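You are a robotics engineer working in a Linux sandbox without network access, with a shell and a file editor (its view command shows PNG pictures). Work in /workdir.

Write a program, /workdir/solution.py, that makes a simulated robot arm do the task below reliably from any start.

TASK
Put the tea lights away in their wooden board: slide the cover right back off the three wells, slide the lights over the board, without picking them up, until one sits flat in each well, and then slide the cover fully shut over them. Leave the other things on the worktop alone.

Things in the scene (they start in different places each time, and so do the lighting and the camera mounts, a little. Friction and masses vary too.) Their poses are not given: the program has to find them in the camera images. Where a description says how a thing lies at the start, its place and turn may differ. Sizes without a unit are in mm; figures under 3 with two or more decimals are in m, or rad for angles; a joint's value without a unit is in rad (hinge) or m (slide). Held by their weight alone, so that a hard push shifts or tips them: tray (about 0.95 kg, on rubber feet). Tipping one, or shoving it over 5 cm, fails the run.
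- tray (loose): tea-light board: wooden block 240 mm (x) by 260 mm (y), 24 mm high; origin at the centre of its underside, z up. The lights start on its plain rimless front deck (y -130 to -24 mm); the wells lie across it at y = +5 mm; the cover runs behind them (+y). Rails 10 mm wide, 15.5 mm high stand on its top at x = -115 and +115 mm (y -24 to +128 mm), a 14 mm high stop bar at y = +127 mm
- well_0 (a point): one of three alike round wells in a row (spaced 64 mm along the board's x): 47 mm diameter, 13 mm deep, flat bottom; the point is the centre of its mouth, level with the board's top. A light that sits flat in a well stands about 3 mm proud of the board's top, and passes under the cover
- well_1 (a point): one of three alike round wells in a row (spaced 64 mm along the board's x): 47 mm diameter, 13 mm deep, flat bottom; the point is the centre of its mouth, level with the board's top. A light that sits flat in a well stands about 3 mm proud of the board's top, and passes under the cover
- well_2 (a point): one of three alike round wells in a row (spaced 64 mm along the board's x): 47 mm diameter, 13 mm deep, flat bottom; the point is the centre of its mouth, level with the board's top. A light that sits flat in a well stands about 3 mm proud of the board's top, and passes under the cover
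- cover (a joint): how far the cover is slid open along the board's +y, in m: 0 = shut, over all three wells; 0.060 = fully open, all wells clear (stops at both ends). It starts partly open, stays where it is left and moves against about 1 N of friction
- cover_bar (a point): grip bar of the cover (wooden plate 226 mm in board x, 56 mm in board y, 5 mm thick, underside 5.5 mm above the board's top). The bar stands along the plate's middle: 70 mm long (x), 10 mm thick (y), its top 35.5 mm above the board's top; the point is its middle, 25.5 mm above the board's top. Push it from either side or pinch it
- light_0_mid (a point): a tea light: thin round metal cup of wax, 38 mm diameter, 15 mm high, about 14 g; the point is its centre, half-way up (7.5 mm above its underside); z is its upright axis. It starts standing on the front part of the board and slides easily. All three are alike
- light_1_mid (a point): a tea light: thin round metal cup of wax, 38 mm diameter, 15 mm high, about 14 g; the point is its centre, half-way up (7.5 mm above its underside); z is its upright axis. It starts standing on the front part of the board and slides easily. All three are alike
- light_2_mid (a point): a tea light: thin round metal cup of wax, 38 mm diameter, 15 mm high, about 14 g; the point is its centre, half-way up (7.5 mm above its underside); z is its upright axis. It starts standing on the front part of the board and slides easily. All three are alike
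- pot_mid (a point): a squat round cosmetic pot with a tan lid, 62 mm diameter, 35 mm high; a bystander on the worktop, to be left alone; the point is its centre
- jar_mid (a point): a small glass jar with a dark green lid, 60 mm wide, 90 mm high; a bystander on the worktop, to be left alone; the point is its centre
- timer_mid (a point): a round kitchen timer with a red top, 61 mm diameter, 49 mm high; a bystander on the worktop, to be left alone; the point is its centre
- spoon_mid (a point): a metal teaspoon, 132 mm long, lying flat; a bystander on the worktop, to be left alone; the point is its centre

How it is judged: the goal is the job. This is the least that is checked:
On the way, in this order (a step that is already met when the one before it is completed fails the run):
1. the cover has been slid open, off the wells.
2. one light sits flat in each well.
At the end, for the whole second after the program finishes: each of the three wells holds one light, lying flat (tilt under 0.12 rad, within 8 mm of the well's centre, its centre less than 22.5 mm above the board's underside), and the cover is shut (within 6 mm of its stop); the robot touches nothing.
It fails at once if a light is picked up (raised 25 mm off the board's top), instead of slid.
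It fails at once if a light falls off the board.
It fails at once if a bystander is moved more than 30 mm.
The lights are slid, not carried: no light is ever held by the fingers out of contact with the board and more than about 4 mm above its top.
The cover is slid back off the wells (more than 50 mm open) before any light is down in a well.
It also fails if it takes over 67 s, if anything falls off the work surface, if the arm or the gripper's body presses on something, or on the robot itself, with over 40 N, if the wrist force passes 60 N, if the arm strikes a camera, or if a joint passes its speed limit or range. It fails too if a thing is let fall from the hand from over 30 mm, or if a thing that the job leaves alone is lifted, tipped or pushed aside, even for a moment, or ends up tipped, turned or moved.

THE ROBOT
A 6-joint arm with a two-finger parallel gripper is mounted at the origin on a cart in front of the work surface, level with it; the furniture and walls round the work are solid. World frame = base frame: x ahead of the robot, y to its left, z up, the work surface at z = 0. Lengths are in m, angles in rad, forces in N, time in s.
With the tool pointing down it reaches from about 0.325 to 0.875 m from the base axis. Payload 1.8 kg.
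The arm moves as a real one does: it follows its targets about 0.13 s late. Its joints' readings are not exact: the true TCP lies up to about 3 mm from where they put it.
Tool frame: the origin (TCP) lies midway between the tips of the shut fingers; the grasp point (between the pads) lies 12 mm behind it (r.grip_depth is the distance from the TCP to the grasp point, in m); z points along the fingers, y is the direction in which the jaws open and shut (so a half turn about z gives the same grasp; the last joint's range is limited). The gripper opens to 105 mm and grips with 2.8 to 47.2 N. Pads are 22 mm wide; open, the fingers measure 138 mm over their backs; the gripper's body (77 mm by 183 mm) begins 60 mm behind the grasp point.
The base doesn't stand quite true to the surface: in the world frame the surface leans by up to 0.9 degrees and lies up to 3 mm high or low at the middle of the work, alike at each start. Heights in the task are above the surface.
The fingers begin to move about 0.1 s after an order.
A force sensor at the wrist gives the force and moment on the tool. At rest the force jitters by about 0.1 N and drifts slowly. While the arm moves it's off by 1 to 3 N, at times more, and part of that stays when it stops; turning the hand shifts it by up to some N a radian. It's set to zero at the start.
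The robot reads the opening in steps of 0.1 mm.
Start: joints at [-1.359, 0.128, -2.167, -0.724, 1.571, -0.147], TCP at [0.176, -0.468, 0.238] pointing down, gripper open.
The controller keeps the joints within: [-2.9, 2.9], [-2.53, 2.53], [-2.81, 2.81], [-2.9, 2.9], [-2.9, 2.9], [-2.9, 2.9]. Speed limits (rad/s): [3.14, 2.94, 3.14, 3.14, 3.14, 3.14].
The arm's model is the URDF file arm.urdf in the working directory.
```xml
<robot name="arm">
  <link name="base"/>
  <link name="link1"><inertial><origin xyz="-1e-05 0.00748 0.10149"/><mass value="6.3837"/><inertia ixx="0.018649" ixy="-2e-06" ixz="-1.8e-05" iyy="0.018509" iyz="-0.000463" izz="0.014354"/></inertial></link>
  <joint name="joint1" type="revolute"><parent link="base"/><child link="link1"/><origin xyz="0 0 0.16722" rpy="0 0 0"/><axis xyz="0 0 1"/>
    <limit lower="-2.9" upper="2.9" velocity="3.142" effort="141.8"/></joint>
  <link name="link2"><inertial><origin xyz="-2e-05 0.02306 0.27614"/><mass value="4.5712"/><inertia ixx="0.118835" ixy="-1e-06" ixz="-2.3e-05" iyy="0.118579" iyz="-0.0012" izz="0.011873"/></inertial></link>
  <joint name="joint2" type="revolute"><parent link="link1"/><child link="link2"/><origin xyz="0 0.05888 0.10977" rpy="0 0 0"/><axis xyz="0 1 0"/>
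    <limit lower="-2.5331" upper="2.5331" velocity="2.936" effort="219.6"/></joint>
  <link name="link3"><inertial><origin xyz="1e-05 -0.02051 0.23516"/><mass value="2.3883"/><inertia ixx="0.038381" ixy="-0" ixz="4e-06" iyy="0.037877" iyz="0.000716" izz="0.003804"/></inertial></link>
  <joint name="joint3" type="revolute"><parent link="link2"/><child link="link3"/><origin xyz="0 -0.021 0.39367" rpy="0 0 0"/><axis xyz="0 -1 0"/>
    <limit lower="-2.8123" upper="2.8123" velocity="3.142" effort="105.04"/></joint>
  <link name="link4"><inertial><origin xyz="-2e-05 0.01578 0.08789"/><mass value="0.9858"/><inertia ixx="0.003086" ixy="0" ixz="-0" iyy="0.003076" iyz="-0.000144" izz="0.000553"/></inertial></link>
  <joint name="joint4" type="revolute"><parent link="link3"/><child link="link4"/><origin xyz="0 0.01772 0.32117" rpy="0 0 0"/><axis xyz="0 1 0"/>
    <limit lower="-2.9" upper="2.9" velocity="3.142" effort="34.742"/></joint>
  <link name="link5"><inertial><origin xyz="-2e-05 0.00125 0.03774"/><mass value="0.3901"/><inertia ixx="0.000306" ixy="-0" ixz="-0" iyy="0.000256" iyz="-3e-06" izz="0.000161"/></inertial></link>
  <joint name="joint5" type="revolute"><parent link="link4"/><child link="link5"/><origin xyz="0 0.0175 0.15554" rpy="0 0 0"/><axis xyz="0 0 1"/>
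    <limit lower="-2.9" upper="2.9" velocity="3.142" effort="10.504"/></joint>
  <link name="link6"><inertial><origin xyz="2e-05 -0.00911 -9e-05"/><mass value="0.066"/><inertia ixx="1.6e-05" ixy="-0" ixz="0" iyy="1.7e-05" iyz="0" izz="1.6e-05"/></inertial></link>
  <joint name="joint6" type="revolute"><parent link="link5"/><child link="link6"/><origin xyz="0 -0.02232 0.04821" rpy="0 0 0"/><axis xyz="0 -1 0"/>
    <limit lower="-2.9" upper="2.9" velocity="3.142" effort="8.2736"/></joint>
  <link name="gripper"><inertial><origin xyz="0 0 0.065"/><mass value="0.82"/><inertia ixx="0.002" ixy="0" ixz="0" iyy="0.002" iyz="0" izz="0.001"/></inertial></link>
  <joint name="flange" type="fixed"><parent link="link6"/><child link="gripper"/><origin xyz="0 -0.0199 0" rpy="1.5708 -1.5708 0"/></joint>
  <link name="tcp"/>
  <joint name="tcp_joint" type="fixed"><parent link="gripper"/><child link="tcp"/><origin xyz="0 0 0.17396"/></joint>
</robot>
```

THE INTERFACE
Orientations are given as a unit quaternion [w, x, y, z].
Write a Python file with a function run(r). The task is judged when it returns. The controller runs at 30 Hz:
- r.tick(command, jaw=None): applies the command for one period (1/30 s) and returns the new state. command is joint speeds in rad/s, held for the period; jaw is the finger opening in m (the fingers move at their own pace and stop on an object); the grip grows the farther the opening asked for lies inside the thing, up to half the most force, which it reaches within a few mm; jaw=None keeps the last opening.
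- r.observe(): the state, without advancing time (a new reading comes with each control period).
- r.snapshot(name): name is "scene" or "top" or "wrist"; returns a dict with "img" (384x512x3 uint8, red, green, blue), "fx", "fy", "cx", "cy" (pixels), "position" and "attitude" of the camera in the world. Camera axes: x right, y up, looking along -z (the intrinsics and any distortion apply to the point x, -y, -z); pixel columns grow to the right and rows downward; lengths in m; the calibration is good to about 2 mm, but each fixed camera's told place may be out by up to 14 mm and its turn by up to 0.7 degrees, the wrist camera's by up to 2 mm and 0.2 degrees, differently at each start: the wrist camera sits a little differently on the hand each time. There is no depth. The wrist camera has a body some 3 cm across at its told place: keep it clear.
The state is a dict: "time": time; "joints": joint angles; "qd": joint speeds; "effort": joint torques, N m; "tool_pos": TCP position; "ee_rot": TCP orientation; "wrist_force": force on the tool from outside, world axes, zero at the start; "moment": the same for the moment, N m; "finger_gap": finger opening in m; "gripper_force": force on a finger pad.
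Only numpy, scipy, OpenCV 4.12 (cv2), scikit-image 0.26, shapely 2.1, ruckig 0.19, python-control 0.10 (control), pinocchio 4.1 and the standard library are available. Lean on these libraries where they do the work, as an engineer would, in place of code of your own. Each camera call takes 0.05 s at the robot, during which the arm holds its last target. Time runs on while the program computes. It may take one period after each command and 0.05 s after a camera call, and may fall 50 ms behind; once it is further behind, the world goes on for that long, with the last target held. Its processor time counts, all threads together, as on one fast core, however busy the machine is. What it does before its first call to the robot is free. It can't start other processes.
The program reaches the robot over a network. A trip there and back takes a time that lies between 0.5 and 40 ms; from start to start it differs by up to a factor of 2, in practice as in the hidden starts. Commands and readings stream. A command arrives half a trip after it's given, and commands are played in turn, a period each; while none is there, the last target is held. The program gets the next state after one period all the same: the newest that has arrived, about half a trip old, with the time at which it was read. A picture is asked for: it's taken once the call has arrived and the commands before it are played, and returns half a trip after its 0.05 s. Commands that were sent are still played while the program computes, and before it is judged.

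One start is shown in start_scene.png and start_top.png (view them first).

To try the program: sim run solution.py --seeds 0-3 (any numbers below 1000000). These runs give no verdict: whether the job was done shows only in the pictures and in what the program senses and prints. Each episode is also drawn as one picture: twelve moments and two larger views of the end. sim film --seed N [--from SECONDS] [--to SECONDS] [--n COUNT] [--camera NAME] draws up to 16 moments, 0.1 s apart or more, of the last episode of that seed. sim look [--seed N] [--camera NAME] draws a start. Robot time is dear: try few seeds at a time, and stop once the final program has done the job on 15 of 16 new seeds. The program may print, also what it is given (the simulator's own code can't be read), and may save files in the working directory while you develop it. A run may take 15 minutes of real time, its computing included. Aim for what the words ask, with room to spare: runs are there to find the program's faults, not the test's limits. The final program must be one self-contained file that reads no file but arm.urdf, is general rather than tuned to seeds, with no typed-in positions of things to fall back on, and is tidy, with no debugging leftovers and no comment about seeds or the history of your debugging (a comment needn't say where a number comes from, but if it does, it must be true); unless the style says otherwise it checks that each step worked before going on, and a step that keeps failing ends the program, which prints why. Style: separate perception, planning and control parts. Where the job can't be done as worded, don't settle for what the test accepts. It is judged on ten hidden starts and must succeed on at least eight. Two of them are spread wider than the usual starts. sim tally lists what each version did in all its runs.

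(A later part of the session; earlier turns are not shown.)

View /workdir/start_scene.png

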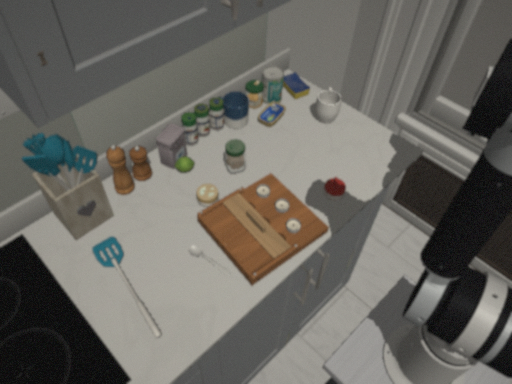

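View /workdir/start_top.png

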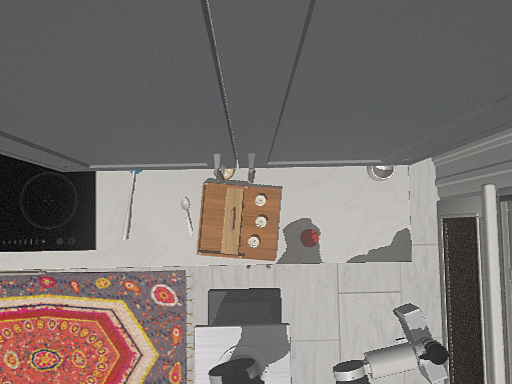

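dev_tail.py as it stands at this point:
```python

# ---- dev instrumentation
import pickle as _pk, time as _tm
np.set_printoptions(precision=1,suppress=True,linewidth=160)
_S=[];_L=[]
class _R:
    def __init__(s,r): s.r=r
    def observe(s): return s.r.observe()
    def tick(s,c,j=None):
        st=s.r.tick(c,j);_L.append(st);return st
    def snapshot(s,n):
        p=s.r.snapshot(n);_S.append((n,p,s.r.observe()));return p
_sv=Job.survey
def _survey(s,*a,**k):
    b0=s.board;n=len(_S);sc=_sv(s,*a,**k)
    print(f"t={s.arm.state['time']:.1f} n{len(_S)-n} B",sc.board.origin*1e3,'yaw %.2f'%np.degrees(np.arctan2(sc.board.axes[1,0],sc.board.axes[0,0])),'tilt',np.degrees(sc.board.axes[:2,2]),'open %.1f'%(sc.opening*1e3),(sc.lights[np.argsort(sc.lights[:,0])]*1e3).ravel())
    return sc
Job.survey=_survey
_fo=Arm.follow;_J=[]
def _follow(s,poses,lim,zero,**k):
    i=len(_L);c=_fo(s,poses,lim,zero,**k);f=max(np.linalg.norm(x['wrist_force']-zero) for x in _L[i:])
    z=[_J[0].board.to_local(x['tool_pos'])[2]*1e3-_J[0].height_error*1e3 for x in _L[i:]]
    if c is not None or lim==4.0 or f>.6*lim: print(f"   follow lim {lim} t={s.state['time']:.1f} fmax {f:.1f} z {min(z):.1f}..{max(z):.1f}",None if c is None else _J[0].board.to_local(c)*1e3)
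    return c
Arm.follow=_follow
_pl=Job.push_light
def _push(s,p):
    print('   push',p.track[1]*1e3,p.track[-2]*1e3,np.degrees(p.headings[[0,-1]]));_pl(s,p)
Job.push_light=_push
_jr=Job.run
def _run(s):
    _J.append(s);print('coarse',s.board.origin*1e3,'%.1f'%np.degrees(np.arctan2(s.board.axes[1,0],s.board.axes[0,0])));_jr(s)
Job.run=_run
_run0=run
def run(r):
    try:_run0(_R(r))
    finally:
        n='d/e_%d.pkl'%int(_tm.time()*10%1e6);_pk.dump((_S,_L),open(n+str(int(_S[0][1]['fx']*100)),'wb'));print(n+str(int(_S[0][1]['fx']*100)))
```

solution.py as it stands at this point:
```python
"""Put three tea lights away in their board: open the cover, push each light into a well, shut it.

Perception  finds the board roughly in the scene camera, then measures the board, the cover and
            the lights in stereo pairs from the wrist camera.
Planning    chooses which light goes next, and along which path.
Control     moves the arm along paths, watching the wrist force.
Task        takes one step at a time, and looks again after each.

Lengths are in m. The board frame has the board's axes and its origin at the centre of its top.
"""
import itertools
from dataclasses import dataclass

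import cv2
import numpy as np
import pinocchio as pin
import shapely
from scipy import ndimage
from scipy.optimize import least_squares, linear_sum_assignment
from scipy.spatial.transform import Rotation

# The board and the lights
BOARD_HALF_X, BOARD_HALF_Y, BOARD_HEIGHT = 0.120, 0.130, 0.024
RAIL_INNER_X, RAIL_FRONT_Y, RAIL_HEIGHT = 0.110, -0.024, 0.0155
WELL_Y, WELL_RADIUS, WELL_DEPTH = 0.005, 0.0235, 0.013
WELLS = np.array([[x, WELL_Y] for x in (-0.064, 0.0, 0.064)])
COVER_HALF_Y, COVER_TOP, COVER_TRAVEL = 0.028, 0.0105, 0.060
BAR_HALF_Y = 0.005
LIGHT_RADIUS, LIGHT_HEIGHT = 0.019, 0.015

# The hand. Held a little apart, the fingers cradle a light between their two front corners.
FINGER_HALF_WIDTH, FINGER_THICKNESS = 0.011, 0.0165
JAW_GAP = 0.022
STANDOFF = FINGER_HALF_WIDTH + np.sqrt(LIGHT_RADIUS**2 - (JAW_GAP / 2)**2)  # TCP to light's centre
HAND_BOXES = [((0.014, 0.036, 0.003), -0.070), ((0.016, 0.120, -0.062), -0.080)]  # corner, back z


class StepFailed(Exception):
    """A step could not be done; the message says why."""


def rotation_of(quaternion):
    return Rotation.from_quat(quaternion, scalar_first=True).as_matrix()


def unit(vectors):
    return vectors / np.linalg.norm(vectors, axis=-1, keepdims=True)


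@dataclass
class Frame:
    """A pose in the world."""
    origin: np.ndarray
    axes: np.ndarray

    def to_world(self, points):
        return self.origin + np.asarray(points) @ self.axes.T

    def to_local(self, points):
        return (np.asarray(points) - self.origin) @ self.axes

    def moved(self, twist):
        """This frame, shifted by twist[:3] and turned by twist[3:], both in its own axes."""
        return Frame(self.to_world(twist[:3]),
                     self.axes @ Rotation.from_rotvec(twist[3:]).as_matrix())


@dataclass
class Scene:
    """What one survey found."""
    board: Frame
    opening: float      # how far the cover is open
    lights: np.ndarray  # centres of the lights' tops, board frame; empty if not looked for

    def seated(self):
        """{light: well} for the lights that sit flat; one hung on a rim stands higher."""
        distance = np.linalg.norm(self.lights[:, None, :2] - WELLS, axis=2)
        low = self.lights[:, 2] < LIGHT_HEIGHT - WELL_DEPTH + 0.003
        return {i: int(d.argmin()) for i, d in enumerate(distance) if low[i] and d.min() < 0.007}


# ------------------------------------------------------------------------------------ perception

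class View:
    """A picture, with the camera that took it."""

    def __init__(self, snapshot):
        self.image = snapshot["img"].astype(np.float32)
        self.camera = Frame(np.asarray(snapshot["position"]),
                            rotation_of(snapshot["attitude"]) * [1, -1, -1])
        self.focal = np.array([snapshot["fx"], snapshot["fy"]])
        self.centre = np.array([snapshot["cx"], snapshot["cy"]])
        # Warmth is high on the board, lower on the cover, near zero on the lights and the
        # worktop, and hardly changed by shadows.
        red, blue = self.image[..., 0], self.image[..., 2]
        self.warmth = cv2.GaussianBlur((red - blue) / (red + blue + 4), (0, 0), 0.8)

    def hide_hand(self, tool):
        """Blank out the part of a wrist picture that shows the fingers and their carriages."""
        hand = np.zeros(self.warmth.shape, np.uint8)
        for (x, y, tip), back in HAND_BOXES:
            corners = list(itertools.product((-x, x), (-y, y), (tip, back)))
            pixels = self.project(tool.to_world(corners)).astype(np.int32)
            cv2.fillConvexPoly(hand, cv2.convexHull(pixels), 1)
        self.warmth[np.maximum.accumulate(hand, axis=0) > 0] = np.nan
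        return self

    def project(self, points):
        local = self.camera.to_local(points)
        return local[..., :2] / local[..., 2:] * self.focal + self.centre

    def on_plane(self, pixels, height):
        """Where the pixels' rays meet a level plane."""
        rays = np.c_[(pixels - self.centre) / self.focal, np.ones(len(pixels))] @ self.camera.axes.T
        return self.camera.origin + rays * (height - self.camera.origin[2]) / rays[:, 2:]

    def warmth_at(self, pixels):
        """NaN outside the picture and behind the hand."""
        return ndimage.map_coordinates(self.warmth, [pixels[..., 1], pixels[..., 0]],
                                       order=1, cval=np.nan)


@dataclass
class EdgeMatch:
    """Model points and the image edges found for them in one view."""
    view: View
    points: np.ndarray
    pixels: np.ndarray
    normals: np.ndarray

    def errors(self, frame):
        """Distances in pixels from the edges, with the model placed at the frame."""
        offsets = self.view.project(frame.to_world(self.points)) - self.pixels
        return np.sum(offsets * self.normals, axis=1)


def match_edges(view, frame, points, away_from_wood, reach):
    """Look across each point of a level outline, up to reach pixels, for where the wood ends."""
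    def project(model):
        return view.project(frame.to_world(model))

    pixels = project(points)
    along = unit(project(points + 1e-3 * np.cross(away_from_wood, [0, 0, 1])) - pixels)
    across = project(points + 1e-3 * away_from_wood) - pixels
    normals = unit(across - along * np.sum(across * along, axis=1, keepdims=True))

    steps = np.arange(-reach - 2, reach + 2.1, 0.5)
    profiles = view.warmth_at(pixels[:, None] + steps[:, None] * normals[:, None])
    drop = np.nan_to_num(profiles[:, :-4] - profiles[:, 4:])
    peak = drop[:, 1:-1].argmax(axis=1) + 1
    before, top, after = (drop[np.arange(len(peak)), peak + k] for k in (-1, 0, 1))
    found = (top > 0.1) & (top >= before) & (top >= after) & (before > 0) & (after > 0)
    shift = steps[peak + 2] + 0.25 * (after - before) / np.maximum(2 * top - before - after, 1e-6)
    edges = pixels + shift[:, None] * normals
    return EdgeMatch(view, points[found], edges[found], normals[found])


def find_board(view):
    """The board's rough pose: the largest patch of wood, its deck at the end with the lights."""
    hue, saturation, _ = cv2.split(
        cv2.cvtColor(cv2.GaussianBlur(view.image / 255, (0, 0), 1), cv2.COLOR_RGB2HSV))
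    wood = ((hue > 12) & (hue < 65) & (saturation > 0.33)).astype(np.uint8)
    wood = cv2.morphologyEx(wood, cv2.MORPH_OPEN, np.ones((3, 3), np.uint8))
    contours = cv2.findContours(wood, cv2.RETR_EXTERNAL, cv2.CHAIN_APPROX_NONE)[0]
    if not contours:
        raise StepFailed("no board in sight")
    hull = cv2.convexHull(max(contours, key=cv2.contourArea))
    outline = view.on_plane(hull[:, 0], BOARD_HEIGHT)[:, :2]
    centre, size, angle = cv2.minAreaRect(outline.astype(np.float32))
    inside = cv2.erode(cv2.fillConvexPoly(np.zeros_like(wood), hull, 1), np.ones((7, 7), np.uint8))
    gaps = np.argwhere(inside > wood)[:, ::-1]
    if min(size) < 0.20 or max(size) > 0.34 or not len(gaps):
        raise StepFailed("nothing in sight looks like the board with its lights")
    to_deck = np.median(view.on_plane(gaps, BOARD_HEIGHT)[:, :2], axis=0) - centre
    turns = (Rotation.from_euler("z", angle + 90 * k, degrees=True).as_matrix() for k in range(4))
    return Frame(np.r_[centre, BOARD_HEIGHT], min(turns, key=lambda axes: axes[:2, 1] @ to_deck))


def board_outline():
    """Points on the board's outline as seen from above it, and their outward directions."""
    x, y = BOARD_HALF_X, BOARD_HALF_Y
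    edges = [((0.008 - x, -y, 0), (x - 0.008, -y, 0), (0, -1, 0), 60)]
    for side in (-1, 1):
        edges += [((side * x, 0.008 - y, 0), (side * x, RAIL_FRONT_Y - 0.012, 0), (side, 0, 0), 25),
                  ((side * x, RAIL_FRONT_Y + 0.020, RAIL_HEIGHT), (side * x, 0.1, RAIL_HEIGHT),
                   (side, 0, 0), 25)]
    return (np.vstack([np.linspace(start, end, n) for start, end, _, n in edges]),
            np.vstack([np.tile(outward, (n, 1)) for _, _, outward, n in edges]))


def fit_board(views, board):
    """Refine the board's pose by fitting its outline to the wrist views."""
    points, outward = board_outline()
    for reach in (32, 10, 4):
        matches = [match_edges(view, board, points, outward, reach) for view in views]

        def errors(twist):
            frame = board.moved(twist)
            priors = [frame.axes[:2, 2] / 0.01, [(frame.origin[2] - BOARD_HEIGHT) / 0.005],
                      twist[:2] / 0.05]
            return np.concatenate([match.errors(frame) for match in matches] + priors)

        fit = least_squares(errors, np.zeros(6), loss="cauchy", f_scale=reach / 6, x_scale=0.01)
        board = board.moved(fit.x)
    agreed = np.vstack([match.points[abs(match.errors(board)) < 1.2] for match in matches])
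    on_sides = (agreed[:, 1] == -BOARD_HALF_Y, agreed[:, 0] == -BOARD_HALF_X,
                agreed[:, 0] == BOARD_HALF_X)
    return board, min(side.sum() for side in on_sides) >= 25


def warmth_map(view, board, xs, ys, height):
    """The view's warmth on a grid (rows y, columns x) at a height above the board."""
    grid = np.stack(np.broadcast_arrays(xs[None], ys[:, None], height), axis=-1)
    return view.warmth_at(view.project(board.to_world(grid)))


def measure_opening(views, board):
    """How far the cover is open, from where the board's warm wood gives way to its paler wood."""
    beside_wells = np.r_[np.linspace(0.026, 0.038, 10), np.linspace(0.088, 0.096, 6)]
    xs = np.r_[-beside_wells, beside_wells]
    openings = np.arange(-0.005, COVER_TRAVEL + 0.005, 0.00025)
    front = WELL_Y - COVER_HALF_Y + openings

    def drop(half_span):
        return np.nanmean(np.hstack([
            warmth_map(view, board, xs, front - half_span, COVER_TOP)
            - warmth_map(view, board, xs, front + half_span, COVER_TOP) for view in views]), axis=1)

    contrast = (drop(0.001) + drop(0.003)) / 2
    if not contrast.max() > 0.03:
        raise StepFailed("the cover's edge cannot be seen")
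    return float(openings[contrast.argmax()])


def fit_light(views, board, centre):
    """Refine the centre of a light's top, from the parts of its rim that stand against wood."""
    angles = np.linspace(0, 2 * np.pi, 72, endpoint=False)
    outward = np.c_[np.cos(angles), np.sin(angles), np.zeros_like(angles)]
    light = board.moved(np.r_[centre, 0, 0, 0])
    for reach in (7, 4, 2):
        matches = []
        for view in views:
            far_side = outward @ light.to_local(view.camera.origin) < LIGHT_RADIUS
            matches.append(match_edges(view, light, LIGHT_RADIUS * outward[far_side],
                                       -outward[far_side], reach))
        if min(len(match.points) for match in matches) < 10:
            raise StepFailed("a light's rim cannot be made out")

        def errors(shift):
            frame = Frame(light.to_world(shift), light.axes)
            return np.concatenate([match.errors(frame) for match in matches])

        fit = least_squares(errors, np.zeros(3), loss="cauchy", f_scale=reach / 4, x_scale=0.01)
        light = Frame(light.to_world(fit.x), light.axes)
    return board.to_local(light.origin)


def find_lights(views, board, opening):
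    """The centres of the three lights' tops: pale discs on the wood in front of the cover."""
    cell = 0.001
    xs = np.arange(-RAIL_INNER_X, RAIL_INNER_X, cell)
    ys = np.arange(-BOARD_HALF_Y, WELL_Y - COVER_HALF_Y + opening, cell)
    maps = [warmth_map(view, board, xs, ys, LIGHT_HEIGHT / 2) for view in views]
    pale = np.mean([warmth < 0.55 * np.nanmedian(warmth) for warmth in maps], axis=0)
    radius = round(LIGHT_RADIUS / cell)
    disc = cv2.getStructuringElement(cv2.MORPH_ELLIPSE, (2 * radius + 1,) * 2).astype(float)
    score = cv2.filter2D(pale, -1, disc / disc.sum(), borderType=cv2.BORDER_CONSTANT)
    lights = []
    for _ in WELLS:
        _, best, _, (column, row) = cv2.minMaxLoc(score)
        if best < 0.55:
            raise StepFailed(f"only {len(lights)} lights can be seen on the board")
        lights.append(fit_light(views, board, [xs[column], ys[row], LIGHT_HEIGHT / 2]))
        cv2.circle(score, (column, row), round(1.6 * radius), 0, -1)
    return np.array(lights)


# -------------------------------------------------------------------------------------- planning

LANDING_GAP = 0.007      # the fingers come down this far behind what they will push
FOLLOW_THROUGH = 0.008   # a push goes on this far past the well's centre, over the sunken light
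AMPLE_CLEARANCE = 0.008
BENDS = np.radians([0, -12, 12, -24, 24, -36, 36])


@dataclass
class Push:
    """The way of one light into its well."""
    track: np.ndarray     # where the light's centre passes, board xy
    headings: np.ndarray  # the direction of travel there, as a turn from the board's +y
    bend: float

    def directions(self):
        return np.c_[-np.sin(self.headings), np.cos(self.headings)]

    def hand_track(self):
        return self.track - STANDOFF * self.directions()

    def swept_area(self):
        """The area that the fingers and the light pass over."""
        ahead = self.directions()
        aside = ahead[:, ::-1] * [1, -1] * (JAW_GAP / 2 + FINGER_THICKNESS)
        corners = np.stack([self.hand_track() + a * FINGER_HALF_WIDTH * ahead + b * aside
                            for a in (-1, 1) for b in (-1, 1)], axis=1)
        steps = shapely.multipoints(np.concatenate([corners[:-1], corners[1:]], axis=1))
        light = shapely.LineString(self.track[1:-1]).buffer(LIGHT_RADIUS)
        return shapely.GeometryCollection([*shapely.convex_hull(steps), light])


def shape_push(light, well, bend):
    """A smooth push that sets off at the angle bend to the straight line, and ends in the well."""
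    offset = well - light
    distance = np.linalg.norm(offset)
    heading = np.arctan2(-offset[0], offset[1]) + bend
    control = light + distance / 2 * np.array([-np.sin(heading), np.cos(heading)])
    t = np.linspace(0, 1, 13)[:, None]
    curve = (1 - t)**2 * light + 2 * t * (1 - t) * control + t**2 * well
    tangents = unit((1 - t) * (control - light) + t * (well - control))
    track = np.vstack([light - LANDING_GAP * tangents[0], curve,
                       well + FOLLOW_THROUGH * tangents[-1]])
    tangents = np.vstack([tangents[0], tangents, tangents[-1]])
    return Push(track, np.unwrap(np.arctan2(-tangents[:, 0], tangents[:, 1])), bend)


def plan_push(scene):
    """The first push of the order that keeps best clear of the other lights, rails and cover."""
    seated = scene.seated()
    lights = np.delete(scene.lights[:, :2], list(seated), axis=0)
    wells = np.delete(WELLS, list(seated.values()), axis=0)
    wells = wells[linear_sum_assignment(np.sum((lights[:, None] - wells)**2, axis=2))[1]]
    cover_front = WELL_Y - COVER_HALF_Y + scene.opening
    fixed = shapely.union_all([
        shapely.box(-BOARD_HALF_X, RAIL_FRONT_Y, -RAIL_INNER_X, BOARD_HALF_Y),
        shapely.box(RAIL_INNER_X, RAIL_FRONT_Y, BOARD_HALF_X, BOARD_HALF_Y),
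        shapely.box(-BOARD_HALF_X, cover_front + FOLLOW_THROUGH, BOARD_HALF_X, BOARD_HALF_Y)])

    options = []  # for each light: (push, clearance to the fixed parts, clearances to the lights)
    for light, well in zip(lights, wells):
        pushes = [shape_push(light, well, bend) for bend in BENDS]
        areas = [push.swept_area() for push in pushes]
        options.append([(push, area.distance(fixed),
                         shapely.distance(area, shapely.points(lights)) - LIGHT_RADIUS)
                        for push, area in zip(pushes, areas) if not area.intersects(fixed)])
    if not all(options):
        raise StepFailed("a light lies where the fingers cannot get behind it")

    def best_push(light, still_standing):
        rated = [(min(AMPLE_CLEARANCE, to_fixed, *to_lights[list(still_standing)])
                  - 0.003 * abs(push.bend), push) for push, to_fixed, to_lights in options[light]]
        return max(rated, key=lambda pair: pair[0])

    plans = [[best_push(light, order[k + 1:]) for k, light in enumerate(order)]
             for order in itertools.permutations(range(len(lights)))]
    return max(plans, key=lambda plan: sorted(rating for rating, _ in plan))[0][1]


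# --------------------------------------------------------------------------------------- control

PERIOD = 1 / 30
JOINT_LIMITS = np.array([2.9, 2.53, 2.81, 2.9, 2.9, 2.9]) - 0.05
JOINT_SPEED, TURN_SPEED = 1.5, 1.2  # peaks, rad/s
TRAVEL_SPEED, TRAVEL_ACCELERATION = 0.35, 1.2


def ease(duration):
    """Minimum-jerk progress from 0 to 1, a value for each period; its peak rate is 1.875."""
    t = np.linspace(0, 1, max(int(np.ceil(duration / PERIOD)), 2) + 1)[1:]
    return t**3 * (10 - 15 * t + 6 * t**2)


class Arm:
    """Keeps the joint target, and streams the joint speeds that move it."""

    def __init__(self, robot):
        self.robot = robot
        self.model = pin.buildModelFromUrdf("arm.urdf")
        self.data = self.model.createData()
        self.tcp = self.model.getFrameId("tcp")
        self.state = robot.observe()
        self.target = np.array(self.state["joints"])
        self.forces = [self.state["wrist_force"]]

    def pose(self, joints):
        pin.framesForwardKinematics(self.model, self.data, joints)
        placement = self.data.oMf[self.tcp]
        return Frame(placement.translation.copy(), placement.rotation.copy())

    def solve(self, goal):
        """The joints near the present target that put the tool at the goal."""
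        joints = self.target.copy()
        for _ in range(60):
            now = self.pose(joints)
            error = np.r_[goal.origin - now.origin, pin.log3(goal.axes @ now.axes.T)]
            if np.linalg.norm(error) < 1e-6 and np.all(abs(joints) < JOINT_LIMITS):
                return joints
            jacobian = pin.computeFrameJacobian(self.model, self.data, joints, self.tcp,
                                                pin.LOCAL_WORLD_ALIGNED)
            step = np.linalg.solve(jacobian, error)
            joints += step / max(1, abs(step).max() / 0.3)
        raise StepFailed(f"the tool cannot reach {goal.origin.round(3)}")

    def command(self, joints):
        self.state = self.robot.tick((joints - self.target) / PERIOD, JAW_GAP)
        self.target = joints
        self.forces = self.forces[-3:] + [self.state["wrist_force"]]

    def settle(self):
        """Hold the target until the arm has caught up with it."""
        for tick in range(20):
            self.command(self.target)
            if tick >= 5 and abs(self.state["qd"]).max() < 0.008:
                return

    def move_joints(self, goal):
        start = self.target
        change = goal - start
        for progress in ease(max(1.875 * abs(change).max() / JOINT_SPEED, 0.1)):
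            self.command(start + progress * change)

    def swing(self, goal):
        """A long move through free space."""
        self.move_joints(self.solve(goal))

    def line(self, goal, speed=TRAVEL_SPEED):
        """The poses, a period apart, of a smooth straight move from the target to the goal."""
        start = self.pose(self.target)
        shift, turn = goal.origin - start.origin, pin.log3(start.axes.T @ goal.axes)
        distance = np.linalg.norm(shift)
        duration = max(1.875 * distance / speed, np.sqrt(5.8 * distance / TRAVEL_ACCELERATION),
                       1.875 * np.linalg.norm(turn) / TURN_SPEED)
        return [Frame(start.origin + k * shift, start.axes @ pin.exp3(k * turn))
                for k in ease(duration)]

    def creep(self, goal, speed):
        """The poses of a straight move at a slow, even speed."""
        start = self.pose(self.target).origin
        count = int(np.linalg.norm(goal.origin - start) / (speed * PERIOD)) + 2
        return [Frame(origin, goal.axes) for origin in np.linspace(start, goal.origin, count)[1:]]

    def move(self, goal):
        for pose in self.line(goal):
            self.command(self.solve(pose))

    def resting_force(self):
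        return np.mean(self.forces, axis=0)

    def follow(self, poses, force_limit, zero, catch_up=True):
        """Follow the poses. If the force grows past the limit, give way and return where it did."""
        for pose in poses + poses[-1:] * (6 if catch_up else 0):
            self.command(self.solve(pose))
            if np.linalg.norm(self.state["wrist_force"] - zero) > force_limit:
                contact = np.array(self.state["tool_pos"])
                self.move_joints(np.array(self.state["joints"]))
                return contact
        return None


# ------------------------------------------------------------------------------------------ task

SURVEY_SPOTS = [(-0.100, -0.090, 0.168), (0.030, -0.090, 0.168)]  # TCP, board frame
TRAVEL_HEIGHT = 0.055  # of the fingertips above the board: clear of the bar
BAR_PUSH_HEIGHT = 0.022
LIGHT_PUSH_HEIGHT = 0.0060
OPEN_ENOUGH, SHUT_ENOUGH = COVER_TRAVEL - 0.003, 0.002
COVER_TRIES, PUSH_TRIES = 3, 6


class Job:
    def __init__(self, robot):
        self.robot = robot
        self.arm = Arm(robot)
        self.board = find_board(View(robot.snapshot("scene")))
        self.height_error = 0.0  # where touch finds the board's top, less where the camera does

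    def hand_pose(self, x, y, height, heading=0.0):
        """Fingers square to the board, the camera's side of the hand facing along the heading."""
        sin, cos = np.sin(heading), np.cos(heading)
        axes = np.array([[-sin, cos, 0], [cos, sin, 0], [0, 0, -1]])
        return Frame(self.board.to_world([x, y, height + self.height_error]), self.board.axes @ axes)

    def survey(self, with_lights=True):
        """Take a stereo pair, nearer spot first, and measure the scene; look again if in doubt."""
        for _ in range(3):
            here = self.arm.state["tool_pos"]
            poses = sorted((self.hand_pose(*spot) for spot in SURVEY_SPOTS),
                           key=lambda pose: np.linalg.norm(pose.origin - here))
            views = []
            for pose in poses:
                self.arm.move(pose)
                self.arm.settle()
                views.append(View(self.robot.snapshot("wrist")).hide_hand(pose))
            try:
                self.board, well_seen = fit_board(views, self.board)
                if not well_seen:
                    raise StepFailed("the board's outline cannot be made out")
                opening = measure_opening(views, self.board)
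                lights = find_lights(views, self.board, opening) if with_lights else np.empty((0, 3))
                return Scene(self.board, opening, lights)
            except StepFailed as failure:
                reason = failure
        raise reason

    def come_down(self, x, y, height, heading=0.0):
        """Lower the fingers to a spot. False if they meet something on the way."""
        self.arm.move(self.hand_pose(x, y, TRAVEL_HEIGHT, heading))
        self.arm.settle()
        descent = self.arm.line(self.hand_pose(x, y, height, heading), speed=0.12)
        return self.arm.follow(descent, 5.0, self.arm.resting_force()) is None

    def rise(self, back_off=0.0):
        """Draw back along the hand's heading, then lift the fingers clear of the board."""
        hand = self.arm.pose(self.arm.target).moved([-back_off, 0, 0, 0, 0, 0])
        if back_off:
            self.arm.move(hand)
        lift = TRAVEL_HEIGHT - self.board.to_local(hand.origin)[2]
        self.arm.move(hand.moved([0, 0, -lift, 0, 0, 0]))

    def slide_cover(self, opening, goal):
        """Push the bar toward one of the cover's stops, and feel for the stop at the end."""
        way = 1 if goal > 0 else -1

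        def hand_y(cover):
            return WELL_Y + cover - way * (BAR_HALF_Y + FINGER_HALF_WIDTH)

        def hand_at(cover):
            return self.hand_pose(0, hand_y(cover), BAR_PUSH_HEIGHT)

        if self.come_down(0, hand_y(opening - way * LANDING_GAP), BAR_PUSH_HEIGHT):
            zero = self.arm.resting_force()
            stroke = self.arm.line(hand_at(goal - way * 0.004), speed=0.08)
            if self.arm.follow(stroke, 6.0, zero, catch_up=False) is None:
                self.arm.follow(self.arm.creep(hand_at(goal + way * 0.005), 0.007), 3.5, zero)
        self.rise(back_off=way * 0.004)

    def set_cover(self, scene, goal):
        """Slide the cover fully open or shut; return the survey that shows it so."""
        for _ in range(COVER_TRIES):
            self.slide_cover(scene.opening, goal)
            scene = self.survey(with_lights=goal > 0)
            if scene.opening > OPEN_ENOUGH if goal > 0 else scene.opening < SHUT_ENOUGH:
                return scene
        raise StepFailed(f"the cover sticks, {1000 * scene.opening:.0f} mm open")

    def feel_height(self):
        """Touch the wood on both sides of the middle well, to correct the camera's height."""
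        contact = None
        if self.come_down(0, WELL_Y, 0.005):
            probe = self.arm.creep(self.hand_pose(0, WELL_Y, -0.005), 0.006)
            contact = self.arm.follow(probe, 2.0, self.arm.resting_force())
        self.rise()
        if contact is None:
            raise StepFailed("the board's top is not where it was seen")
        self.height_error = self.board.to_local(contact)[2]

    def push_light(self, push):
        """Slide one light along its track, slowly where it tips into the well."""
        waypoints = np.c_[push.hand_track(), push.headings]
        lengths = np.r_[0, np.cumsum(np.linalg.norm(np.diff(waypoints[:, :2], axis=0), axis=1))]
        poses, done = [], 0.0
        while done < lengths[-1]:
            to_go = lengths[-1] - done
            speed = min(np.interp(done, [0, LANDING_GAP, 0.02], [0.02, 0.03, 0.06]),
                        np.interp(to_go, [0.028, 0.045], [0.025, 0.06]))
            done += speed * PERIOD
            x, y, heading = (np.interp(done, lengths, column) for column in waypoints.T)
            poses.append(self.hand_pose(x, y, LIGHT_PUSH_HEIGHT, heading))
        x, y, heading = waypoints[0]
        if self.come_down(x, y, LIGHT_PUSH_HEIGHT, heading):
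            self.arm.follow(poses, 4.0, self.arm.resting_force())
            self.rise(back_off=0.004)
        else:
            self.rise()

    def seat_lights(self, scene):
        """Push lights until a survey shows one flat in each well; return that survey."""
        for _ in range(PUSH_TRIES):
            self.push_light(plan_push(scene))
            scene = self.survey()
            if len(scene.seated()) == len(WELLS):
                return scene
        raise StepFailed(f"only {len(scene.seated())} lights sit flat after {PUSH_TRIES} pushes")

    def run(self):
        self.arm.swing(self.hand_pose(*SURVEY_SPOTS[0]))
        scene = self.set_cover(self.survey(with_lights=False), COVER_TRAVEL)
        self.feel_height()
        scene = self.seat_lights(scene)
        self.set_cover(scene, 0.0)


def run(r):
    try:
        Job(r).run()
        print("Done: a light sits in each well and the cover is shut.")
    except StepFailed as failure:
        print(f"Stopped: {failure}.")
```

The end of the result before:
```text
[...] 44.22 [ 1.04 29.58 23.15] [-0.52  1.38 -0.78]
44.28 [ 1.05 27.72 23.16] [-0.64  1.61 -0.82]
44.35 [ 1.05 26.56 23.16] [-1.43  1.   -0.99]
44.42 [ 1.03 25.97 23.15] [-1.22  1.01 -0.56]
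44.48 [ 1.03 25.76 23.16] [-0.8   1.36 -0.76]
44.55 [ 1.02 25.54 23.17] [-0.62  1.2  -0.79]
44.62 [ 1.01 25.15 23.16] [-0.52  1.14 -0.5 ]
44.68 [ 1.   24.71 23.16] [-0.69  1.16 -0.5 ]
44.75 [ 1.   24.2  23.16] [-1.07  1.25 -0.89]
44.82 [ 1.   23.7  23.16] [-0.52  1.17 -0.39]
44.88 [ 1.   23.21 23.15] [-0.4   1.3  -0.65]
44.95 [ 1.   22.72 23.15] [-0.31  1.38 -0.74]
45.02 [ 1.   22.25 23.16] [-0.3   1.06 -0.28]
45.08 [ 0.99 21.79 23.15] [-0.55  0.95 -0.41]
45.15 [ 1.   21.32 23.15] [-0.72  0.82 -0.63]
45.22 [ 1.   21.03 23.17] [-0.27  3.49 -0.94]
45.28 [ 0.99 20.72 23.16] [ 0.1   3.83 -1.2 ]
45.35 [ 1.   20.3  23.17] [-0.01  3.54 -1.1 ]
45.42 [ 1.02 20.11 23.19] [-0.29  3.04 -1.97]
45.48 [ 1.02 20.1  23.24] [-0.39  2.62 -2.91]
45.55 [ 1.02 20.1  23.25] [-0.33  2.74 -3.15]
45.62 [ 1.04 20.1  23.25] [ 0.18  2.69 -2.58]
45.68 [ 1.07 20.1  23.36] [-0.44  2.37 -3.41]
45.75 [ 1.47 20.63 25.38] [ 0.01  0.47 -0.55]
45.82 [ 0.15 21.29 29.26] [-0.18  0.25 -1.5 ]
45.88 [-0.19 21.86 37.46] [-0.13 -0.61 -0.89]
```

```bash
cd /workdir; python - <<'E'
s=open('solution.py').read()
def rep(a,b):
    global s
    assert s.count(a)==1,a
    s=s.replace(a,b)
rep("LIGHT_HEIGHT - WELL_DEPTH + 0.003","LIGHT_HEIGHT - WELL_DEPTH + 0.005")
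rep("= 0.35, 1.2","= 0.45, 1.6")
a=s.index("    def resting_force");b=s.index("# ------------------------------------------------------------------------------------------ task")
s=s[:a]+'''    def recent_force(self):
        return np.mean(self.forces, axis=0)

    def follow(self, poses, force_limit, zero, against=None, catch_up=True):
        """Follow the poses. If the force grows past the limit, give way and return where it did.

        The force is counted from zero; with a direction given, only its part against that.
        """
        for pose in poses + poses[-1:] * (LAG_TICKS if catch_up else 0):
            self.command(self.solve(pose))
            force = self.state["wrist_force"] - zero
            if (np.linalg.norm(force) if against is None else -force @ against) > force_limit:
                contact = np.array(self.state["tool_pos"])
                self.move_joints(np.array(self.state["joints"]))
                return contact
        return None


'''+s[b:]
rep("PERIOD = 1 / 30\n","PERIOD = 1 / 30\nLAG_TICKS = 6  # the readings trail the commands by about this many periods\n")
rep("if tick >= 5 and","if tick >= LAG_TICKS and")
rep("ease(max(1.875 * abs(change).max() / JOINT_SPEED, 0.1))","ease(1.875 * abs(change).max() / JOINT_SPEED)")
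rep('''        self.arm.settle()
        descent = self.arm.line(self.hand_pose(x, y, height, heading), speed=0.12)
        return self.arm.follow(descent, 5.0, self.arm.resting_force()) is None''','''        descent = self.arm.line(self.hand_pose(x, y, height, heading), speed=0.11)
        if self.arm.follow(descent, BUMP_FORCE, self.arm.recent_force()) is not None:
            return False
        for _ in self.arm.forces:
            self.arm.command(self.arm.target)
        return True''')
rep('''            zero = self.arm.resting_force()
            stroke = self.arm.line(hand_at(goal - way * 0.004), speed=0.08)
            if self.arm.follow(stroke, 6.0, zero, catch_up=False) is None:
                self.arm.follow(self.arm.creep(hand_at(goal + way * 0.005), 0.007), 3.5, zero)
''','''            zero, forward = self.arm.recent_force(), way * self.board.axes[:, 1]
            stroke = self.arm.line(hand_at(goal - way * 0.004), speed=0.08)
            if self.arm.follow(stroke, JAM_FORCE, zero, forward, catch_up=False) is None:
                friction = np.clip((zero - self.arm.recent_force()) @ forward, 0.7, 1.8)
                last_bit = self.arm.creep(hand_at(goal + way * 0.005), 0.007)
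                self.arm.follow(last_bit, friction + TOUCH_FORCE, zero, forward)
''')
rep('''0.006)
            contact = self.arm.follow(probe, 2.0, self.arm.resting_force())''','''0.005)
            contact = self.arm.follow(probe, TOUCH_FORCE, self.arm.recent_force(),
                                      against=-self.board.axes[:, 2])''')
rep("self.arm.follow(poses, 4.0, self.arm.resting_force())","self.arm.follow(poses, JAM_FORCE, self.arm.recent_force())")
rep("COVER_TRIES, PUSH","TOUCH_FORCE, JAM_FORCE, BUMP_FORCE = 1.5, 4.5, 7.0  # N\nCOVER_TRIES, PUSH")
open('solution.py','w').write(s)
d=open('dev_tail.py').read()
d=d.replace("zero,**k)","zero,*a,**k)").replace("lim==4.0 or f>.6*lim","lim==4.5 or f>.5*lim").replace("follow lim {lim}","follow lim {lim:.1f}")
open('dev_tail.py','w').write(d)
E
cat > tilt_tail.py <<'E'
_jr2=Job.run
def _run2(s):
    _jr2(s)
    for x,y in((-70,-105),(70,-105),(70,95),(-70,95)):
        x/=1e3;y/=1e3
        s.come_down(x,y,.006);s.arm.follow(s.arm.creep(s.hand_pose(x,y,-.006),.006),1.5,s.arm.recent_force(),-s.board.axes[:,2]);s.rise()
Job.run=_run2
E
cat solution.py dev_tail.py tilt_tail.py > dev.py; sim run dev.py --seeds 1,45
```

```text
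seed 1: ran (62.86 s, 0.1 s of it while the program computed)
  peaks (forces smoothed over 0.04 s; joint_speed as a share of its limit): {'wrist_N': 16.64, 'joint_speed': 0.47}
  printed:
    coarse [531.5  -8.9  24. ] 12.7
    t=4.3 n2 B [522.1 -20.5  22.3] yaw 13.32 tilt [ 0.5 -0.7] open 15.0 []
       follow lim 4.5 t=7.1 fmax 2.7 z 21.0..22.7 None
       follow lim 2.7 t=7.9 fmax 4.0 z 22.7..22.7 [ 0.8 48.4 22.7]
    t=10.9 n2 B [522.  -19.7  22.4] yaw 13.34 tilt [ 0.5 -0.7] open 60.0 [-53.3 -96.5  16.5  -7.7 -56.8  16.8  67.2 -64.8  17.8]
       follow lim 1.5 t=14.5 fmax 12.1 z -0.2..6.2 [ 0.8  4.7 -0.1]
       push [-53.3 -96.5] [-64.   5.] [18.  -5.5]
       follow lim 4.5 t=20.1 fmax 1.7 z 5.1..7.7 None
    t=23.3 n2 B [522.1 -19.6  22.5] yaw 13.33 tilt [ 0.5 -0.7] open 60.0 [-61.4   8.6   4.7  -7.6 -56.9  16.9  67.3 -65.1  17.6]
       push [ 67.3 -65.1] [64.  5.] [2.7 2.7]
       follow lim 4.5 t=28.0 fmax 1.2 z 4.9..7.4 None
    t=31.0 n2 B [522.1 -19.8  22.4] yaw 13.32 tilt [ 0.5 -0.7] open 60.0 [-61.3   8.7   4.9  -7.6 -56.6  16.9  64.7   8.6   5. ]
       push [ -7.6 -56.6] [0. 5.] [-7. -7.]
       follow lim 4.5 t=35.6 fmax 0.8 z 5.1..7.5 None
    t=38.7 n2 B [522.2 -20.1  22.4] yaw 13.33 tilt [ 0.5 -0.7] open 60.5 [-61.3   9.    4.9   1.    6.8   5.3  64.7   8.8   5.2]
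       follow lim 4.5 t=42.3 fmax 2.7 z 21.8..25.1 None
       follow lim 2.2 t=43.1 fmax 5.0 z 22.7..23.2 [ 0.8 20.8 22.6]
    t=46.3 n2 B [522.1 -20.   22.4] yaw 13.35 tilt [ 0.5 -0.7] open 0.0 []
       follow lim 1.5 t=49.6 fmax 11.5 z -0.2..7.2 [ -69.5 -105.5   -0.2]
       follow lim 1.5 t=53.4 fmax 11.4 z 0.3..7.1 [  71.1 -105.     0.3]
       follow lim 1.5 t=57.2 fmax 12.8 z 0.1..6.3 [70.8 95.1  0.1]
       follow lim 1.5 t=61.0 fmax 17.6 z -0.5..6.8 [-69.2  94.3  -0.5]
    Done: a light sits in each well and the cover is shut.
    d/e_152588.pkl43460
seed 45: ran (62.48 s, 0.12 s of it while the program computed)
  peaks (forces smoothed over 0.04 s; joint_speed as a share of its limit): {'wrist_N': 20.95, 'joint_speed': 0.47}
  printed:
    coarse [527.7 -18.8  24. ] 9.4
    t=4.2 n2 B [527.2 -33.4  21.4] yaw 9.34 tilt [ 0.4 -0.8] open 19.5 []
       follow lim 4.5 t=7.0 fmax 2.3 z 20.9..22.7 None
       follow lim 2.6 t=7.7 fmax 4.2 z 22.7..22.7 [ 0.8 48.5 22.7]
    t=10.8 n2 B [527.1 -32.9  21.5] yaw 9.33 tilt [ 0.3 -0.7] open 59.8 [-71.8 -59.8  16.3  21.4 -96.1  16.4  64.  -51.1  17.2]
       follow lim 1.5 t=14.1 fmax 9.0 z 0.6..6.1 [0.8 4.7 0.7]
       push [-71.8 -59.8] [-64.   5.] [-6.9 -6.9]
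       follow lim 4.5 t=19.1 fmax 1.2 z 5.5..8.1 None
    t=22.3 n2 B [527.2 -33.   21.6] yaw 9.31 tilt [ 0.3 -0.8] open 59.8 [-63.7   4.4   4.8  21.4 -95.9  16.6  63.9 -51.   17.5]
       push [ 21.4 -95.9] [0. 5.] [24.   0.5]
       follow lim 4.5 t=27.6 fmax 1.2 z 3.8..6.8 None
    t=30.7 n2 B [527.1 -32.8  21.5] yaw 9.32 tilt [ 0.3 -0.7] open 60.0 [-63.7   4.3   4.7  -0.7   5.    5.   64.  -51.1  17.4]
       push [ 64.  -51.1] [64.  5.] [-0. -0.]
       follow lim 4.5 t=35.4 fmax 1.0 z 4.9..7.6 None
    t=38.4 n2 B [527.1 -33.1  21.5] yaw 9.33 tilt [ 0.3 -0.7] open 60.3 [-63.7   4.6   4.6  -0.7   5.2   4.9  62.8   7.8   5.1]
       follow lim 4.5 t=41.9 fmax 3.0 z 21.8..24.9 None
       follow lim 3.0 t=42.7 fmax 6.6 z 22.8..24.5 [ 0.8 20.9 23.5]
    t=45.9 n2 B [527.2 -33.2  21.5] yaw 9.33 tilt [ 0.3 -0.7] open 0.0 []
       follow lim 1.5 t=49.2 fmax 15.8 z -0.1..7.2 [ -69.6 -105.5    0.7]
       follow lim 1.5 t=53.0 fmax 13.2 z 0.0..7.1 [  71.1 -104.9    0.8]
       follow lim 1.5 t=56.9 fmax 14.8 z -0.2..6.7 [70.9 95.   0.6]
       follow lim 1.5 t=60.7 fmax 17.3 z -0.3..7.0 [-69.1  94.8   0.5]
    Done: a light sits in each well and the cover is shut.
    d/e_152529.pkl43460
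seed 1 drawn, picture: /workdir/pics/film_5_1.png
seed 45 drawn, picture: /workdir/pics/film_5_45.png
2 run
```

```bash
cd /workdir; python - <<'E'
s=open('solution.py').read()
def rep(a,b):
    global s
    assert s.count(a)==1,a
    s=s.replace(a,b)
rep("LIGHT_HEIGHT - WELL_DEPTH + 0.005","SEATED_TOP")
rep("LIGHT_RADIUS, LIGHT_HEIGHT = 0.019, 0.015\n","LIGHT_RADIUS, LIGHT_HEIGHT = 0.019, 0.015\nSEATED_TOP = 0.0075  # between the top's height for a light that sits flat and one hung on the rim\n")
rep('''"""{light: well} for the lights that sit flat; one hung on a rim stands higher."""''','''"""{light: well} for the lights that sit flat in a well."""''')
rep("WELL_Y, WELL_RADIUS, WELL_DEPTH = 0.005, 0.0235, 0.013","WELL_Y = 0.005")
rep('''    hue, saturation, _ = cv2.split(
        cv2.cvtColor(cv2.GaussianBlur(view.image / 255, (0, 0), 1), cv2.COLOR_RGB2HSV))
''','''    balanced = view.image / np.median(view.image[::4, ::4], axis=(0, 1))  # the room is mostly grey
    hue, saturation, _ = cv2.split(
        cv2.cvtColor(cv2.GaussianBlur(balanced, (0, 0), 1), cv2.COLOR_RGB2HSV))
''')
rep("(saturation > 0.33)","(saturation > 0.3)")
rep("[warmth < 0.55 * np.nanmedian(warmth) for warmth in maps]","[warmth < np.nanpercentile(warmth, [3, 50]).mean() for warmth in maps]")
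rep("cover_front + FOLLOW_THROUGH,","cover_front,")
rep('''    offset = well - light
''','''    if np.linalg.norm(well - light) < HUNG_DISTANCE:
        light = well - [0, HUNG_DISTANCE]
    offset = well - light
''')
rep("AMPLE_CLEARANCE = 0.008\n","HUNG_DISTANCE = 0.012    # a light this near its well's centre hangs on the rim: push it from the front\nAMPLE_CLEARANCE = 0.008\n")
rep("    board: Frame\n    opening","    opening")
rep("Scene(self.board, opening, lights)","Scene(opening, lights)")
open('solution.py','w').write(s)
d=open('dev_tail.py').read().replace('sc.board','s.board');open('dev_tail.py','w').write(d)
E
for s in $(seq 60 89); do f=$(sim look --seed $s | awk '{print $2}'); mv $f looks/scene_$s.png; done
cat > t2.py <<'E'
from solution import *
import pickle,glob
np.set_printoptions(precision=1,suppress=True,linewidth=150)
rng=np.random.default_rng(0)
p=pickle.load(open('d/p0.pkl','rb'))['scene']
out=[]
for f in sorted(glob.glob('looks/scene*')):
    im=cv2.imread(f)[...,::-1]
    r=[]
    for g in([1,1,1],[1.15,1,.8],[.85,1,1.15],[1.4,1.4,1.4],[.5,.5,.5]):
        b=find_board(View({**p,'img':np.clip(im*np.array(g),0,255)}));r.append(np.r_[b.origin[:2]*1e3,np.degrees(np.arctan2(b.axes[1,0],b.axes[0,0]))])
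    out.append(np.r_[r[0],np.ptp(r,axis=0)])
out=np.array(out);print('coarse min',out.min(0),'max',out.max(0))
for f in glob.glob('d/e_*'):
    S,L=pickle.load(open(f,'rb'))
    mk=lambda i,g=1:View({**S[i][1],'img':np.clip(S[i][1]['img']*np.array(g),0,255)}).hide_hand(Frame(S[i][2]['tool_pos'],rotation_of(S[i][2]['ee_rot'])))
    V=[mk(1),mk(2)];B,_=fit_board(V,find_board(View(S[0][1])));res=[]
    for k in range(40):
        b=B.moved(np.r_[rng.uniform(-.035,.035,2),0,0,0,rng.uniform(-.1,.1)]);b2,ok=fit_board(V,b);res.append((ok,np.linalg.norm(b2.origin-B.origin)<.001))
    print(f,'ok&right',sum(a and b for a,b in res),'ok&wrong',sum(a and not b for a,b in res))
    for g in([1,1,1],[1.15,1,.75],[.8,1,1.2],[1.8]*3,[.5]*3):
        V=[mk(7,g),mk(8,g)];b,ok=fit_board(V,B);o=measure_opening(V,b);l=find_lights(V,b,o);print('  ',ok,b.origin*1e3,round(o*1e3,1),(l[l[:,0].argsort()]*1e3).ravel())
class Rb:
    def observe(s):return pickle.load(open('d/p0.pkl','rb'))['s']
    def snapshot(s,n):return p
J=Job(Rb());q0=J.arm.target.copy();Q=[];worst=[]
for k in range(600):
    while 1:
        l=np.c_[rng.uniform(-.097,.097,3),rng.uniform(-.108,-.045,3),np.full(3,.016)]
        if min(np.linalg.norm(l[i]-l[j]) for i,j in((0,1),(0,2),(1,2)))>.047 and abs(np.sort(l[:,0])-WELLS[:,0]).max()<.04:break
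    J.board=Frame(np.array([rng.uniform(.46,.6),rng.uniform(-.15,.15),.024]),Rotation.from_euler('z',rng.uniform(-.5,.5)).as_matrix())
    J.arm.target=q0
    for s in SURVEY_SPOTS:J.arm.target=J.arm.solve(J.hand_pose(*s));Q.append(J.arm.target)
    c=[];l0=l.copy()
    for n in range(3):
        P=plan_push(Scene(.06,l));i=np.linalg.norm(l[:,:2]-P.track[1],axis=1).argmin();A=P.swept_area()
        c+=[A.distance(shapely.Point(l[j,:2]))-.019 for j in range(3) if j!=i and l[j,2]>.01]
        Q.append(J.arm.solve(J.hand_pose(*P.hand_track()[0],.006,P.headings[0])));l[i]=[*P.track[-2],.004]
    worst.append(min(c))
print(np.degrees([np.min(Q,0),np.max(Q,0)]),np.percentile(worst,[0,1,5,10,25])*1e3)
E
python t2.py
```

```text
coarse min [ 457.1 -162.2  -17.4    0.     0.     0. ] max [517.7 143.5  10.8   0.1   0.   90. ]
d/e_151150.pkl43460 ok&right 40 ok&wrong 0
   True [520.4  -6.   22.3] 59.3 [-64.4   4.5   4.1   6.7 -55.7  16.4  63.7   4.7   4.4]
   True [520.4  -6.   22.3] 59.3 [-64.4   4.5   4.1   6.7 -55.7  16.4  63.7   4.7   4.3]
   True [520.4  -6.   22.3] 59.3 [-64.4   4.4   4.2   6.7 -55.7  16.5  63.7   4.6   4.4]
   True [520.4  -6.   22.3] 59.5 [-64.4   4.5   4.    6.7 -55.8  16.4  63.7   4.6   4.3]
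   True [520.4  -6.   22.3] 59.3 [-64.4   4.5   4.1   6.7 -55.7  16.4  63.7   4.6   4.4]
d/e_152529.pkl43460 ok&right 40 ok&wrong 0
   True [527.1 -32.9  21.5] 60.0 [-63.7   4.3   4.7  -0.7   5.    5.   64.  -51.1  17.4]
   True [527.1 -32.9  21.5] 60.0 [-63.8   4.3   4.7  -0.7   5.    4.9  64.  -51.1  17.4]
   True [527.1 -32.8  21.5] 60.0 [-63.7   4.3   4.7  -0.7   5.    5.1  64.  -51.1  17.5]
   True [527.1 -32.9  21.5] 60.5 [-63.7   4.4   4.6  -0.7   4.9   5.   64.  -51.1  17.4]
   True [527.1 -32.9  21.5] 60.0 [-63.8   4.3   4.7  -0.7   5.    5.   64.  -51.1  17.4]
d/e_152588.pkl43460 ok&right 40 ok&wrong 0
   True [522.1 -19.8  22.4] 60.0 [-61.3   8.7   4.9  -7.6 -56.6  16.9  64.7   8.6   5. ]
   True [522.1 -19.8  22.5] 60.0 [-61.3   8.7   4.8  -7.6 -56.6  16.9  64.7   8.6   5. ]
   True [522.1 -19.8  22.4] 60.0 [-61.3   8.7   4.9  -7.6 -56.6  17.   64.7   8.6   5. ]
   True [522.1 -19.8  22.5] 61.0 [-61.3   8.7   4.7  -7.5 -56.5  17.   64.8   8.5   4.8]
   True [522.1 -19.8  22.4] 60.0 [-61.3   8.7   4.9  -7.6 -56.6  16.9  64.7   8.6   5. ]
Traceback (most recent call last):
  File "/workdir/t2.py", line 38, in <module>
    Q.append(J.arm.solve(J.hand_pose(*P.hand_track()[0],.006,P.headings[0])));l[i]=[*P.track[-2],.004]
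             ~~~~~~~~~~~^^^^^^^^^^^^^^^^^^^^^^^^^^^^^^^^^^^^^^^^^^^^^^^^^^^^
  File "/workdir/solution.py", line 405, in solve
    raise StepFailed(f"the tool cannot reach {goal.origin.round(3)}")
solution.StepFailed: the tool cannot reach [0.3 0.1 0. ]
```

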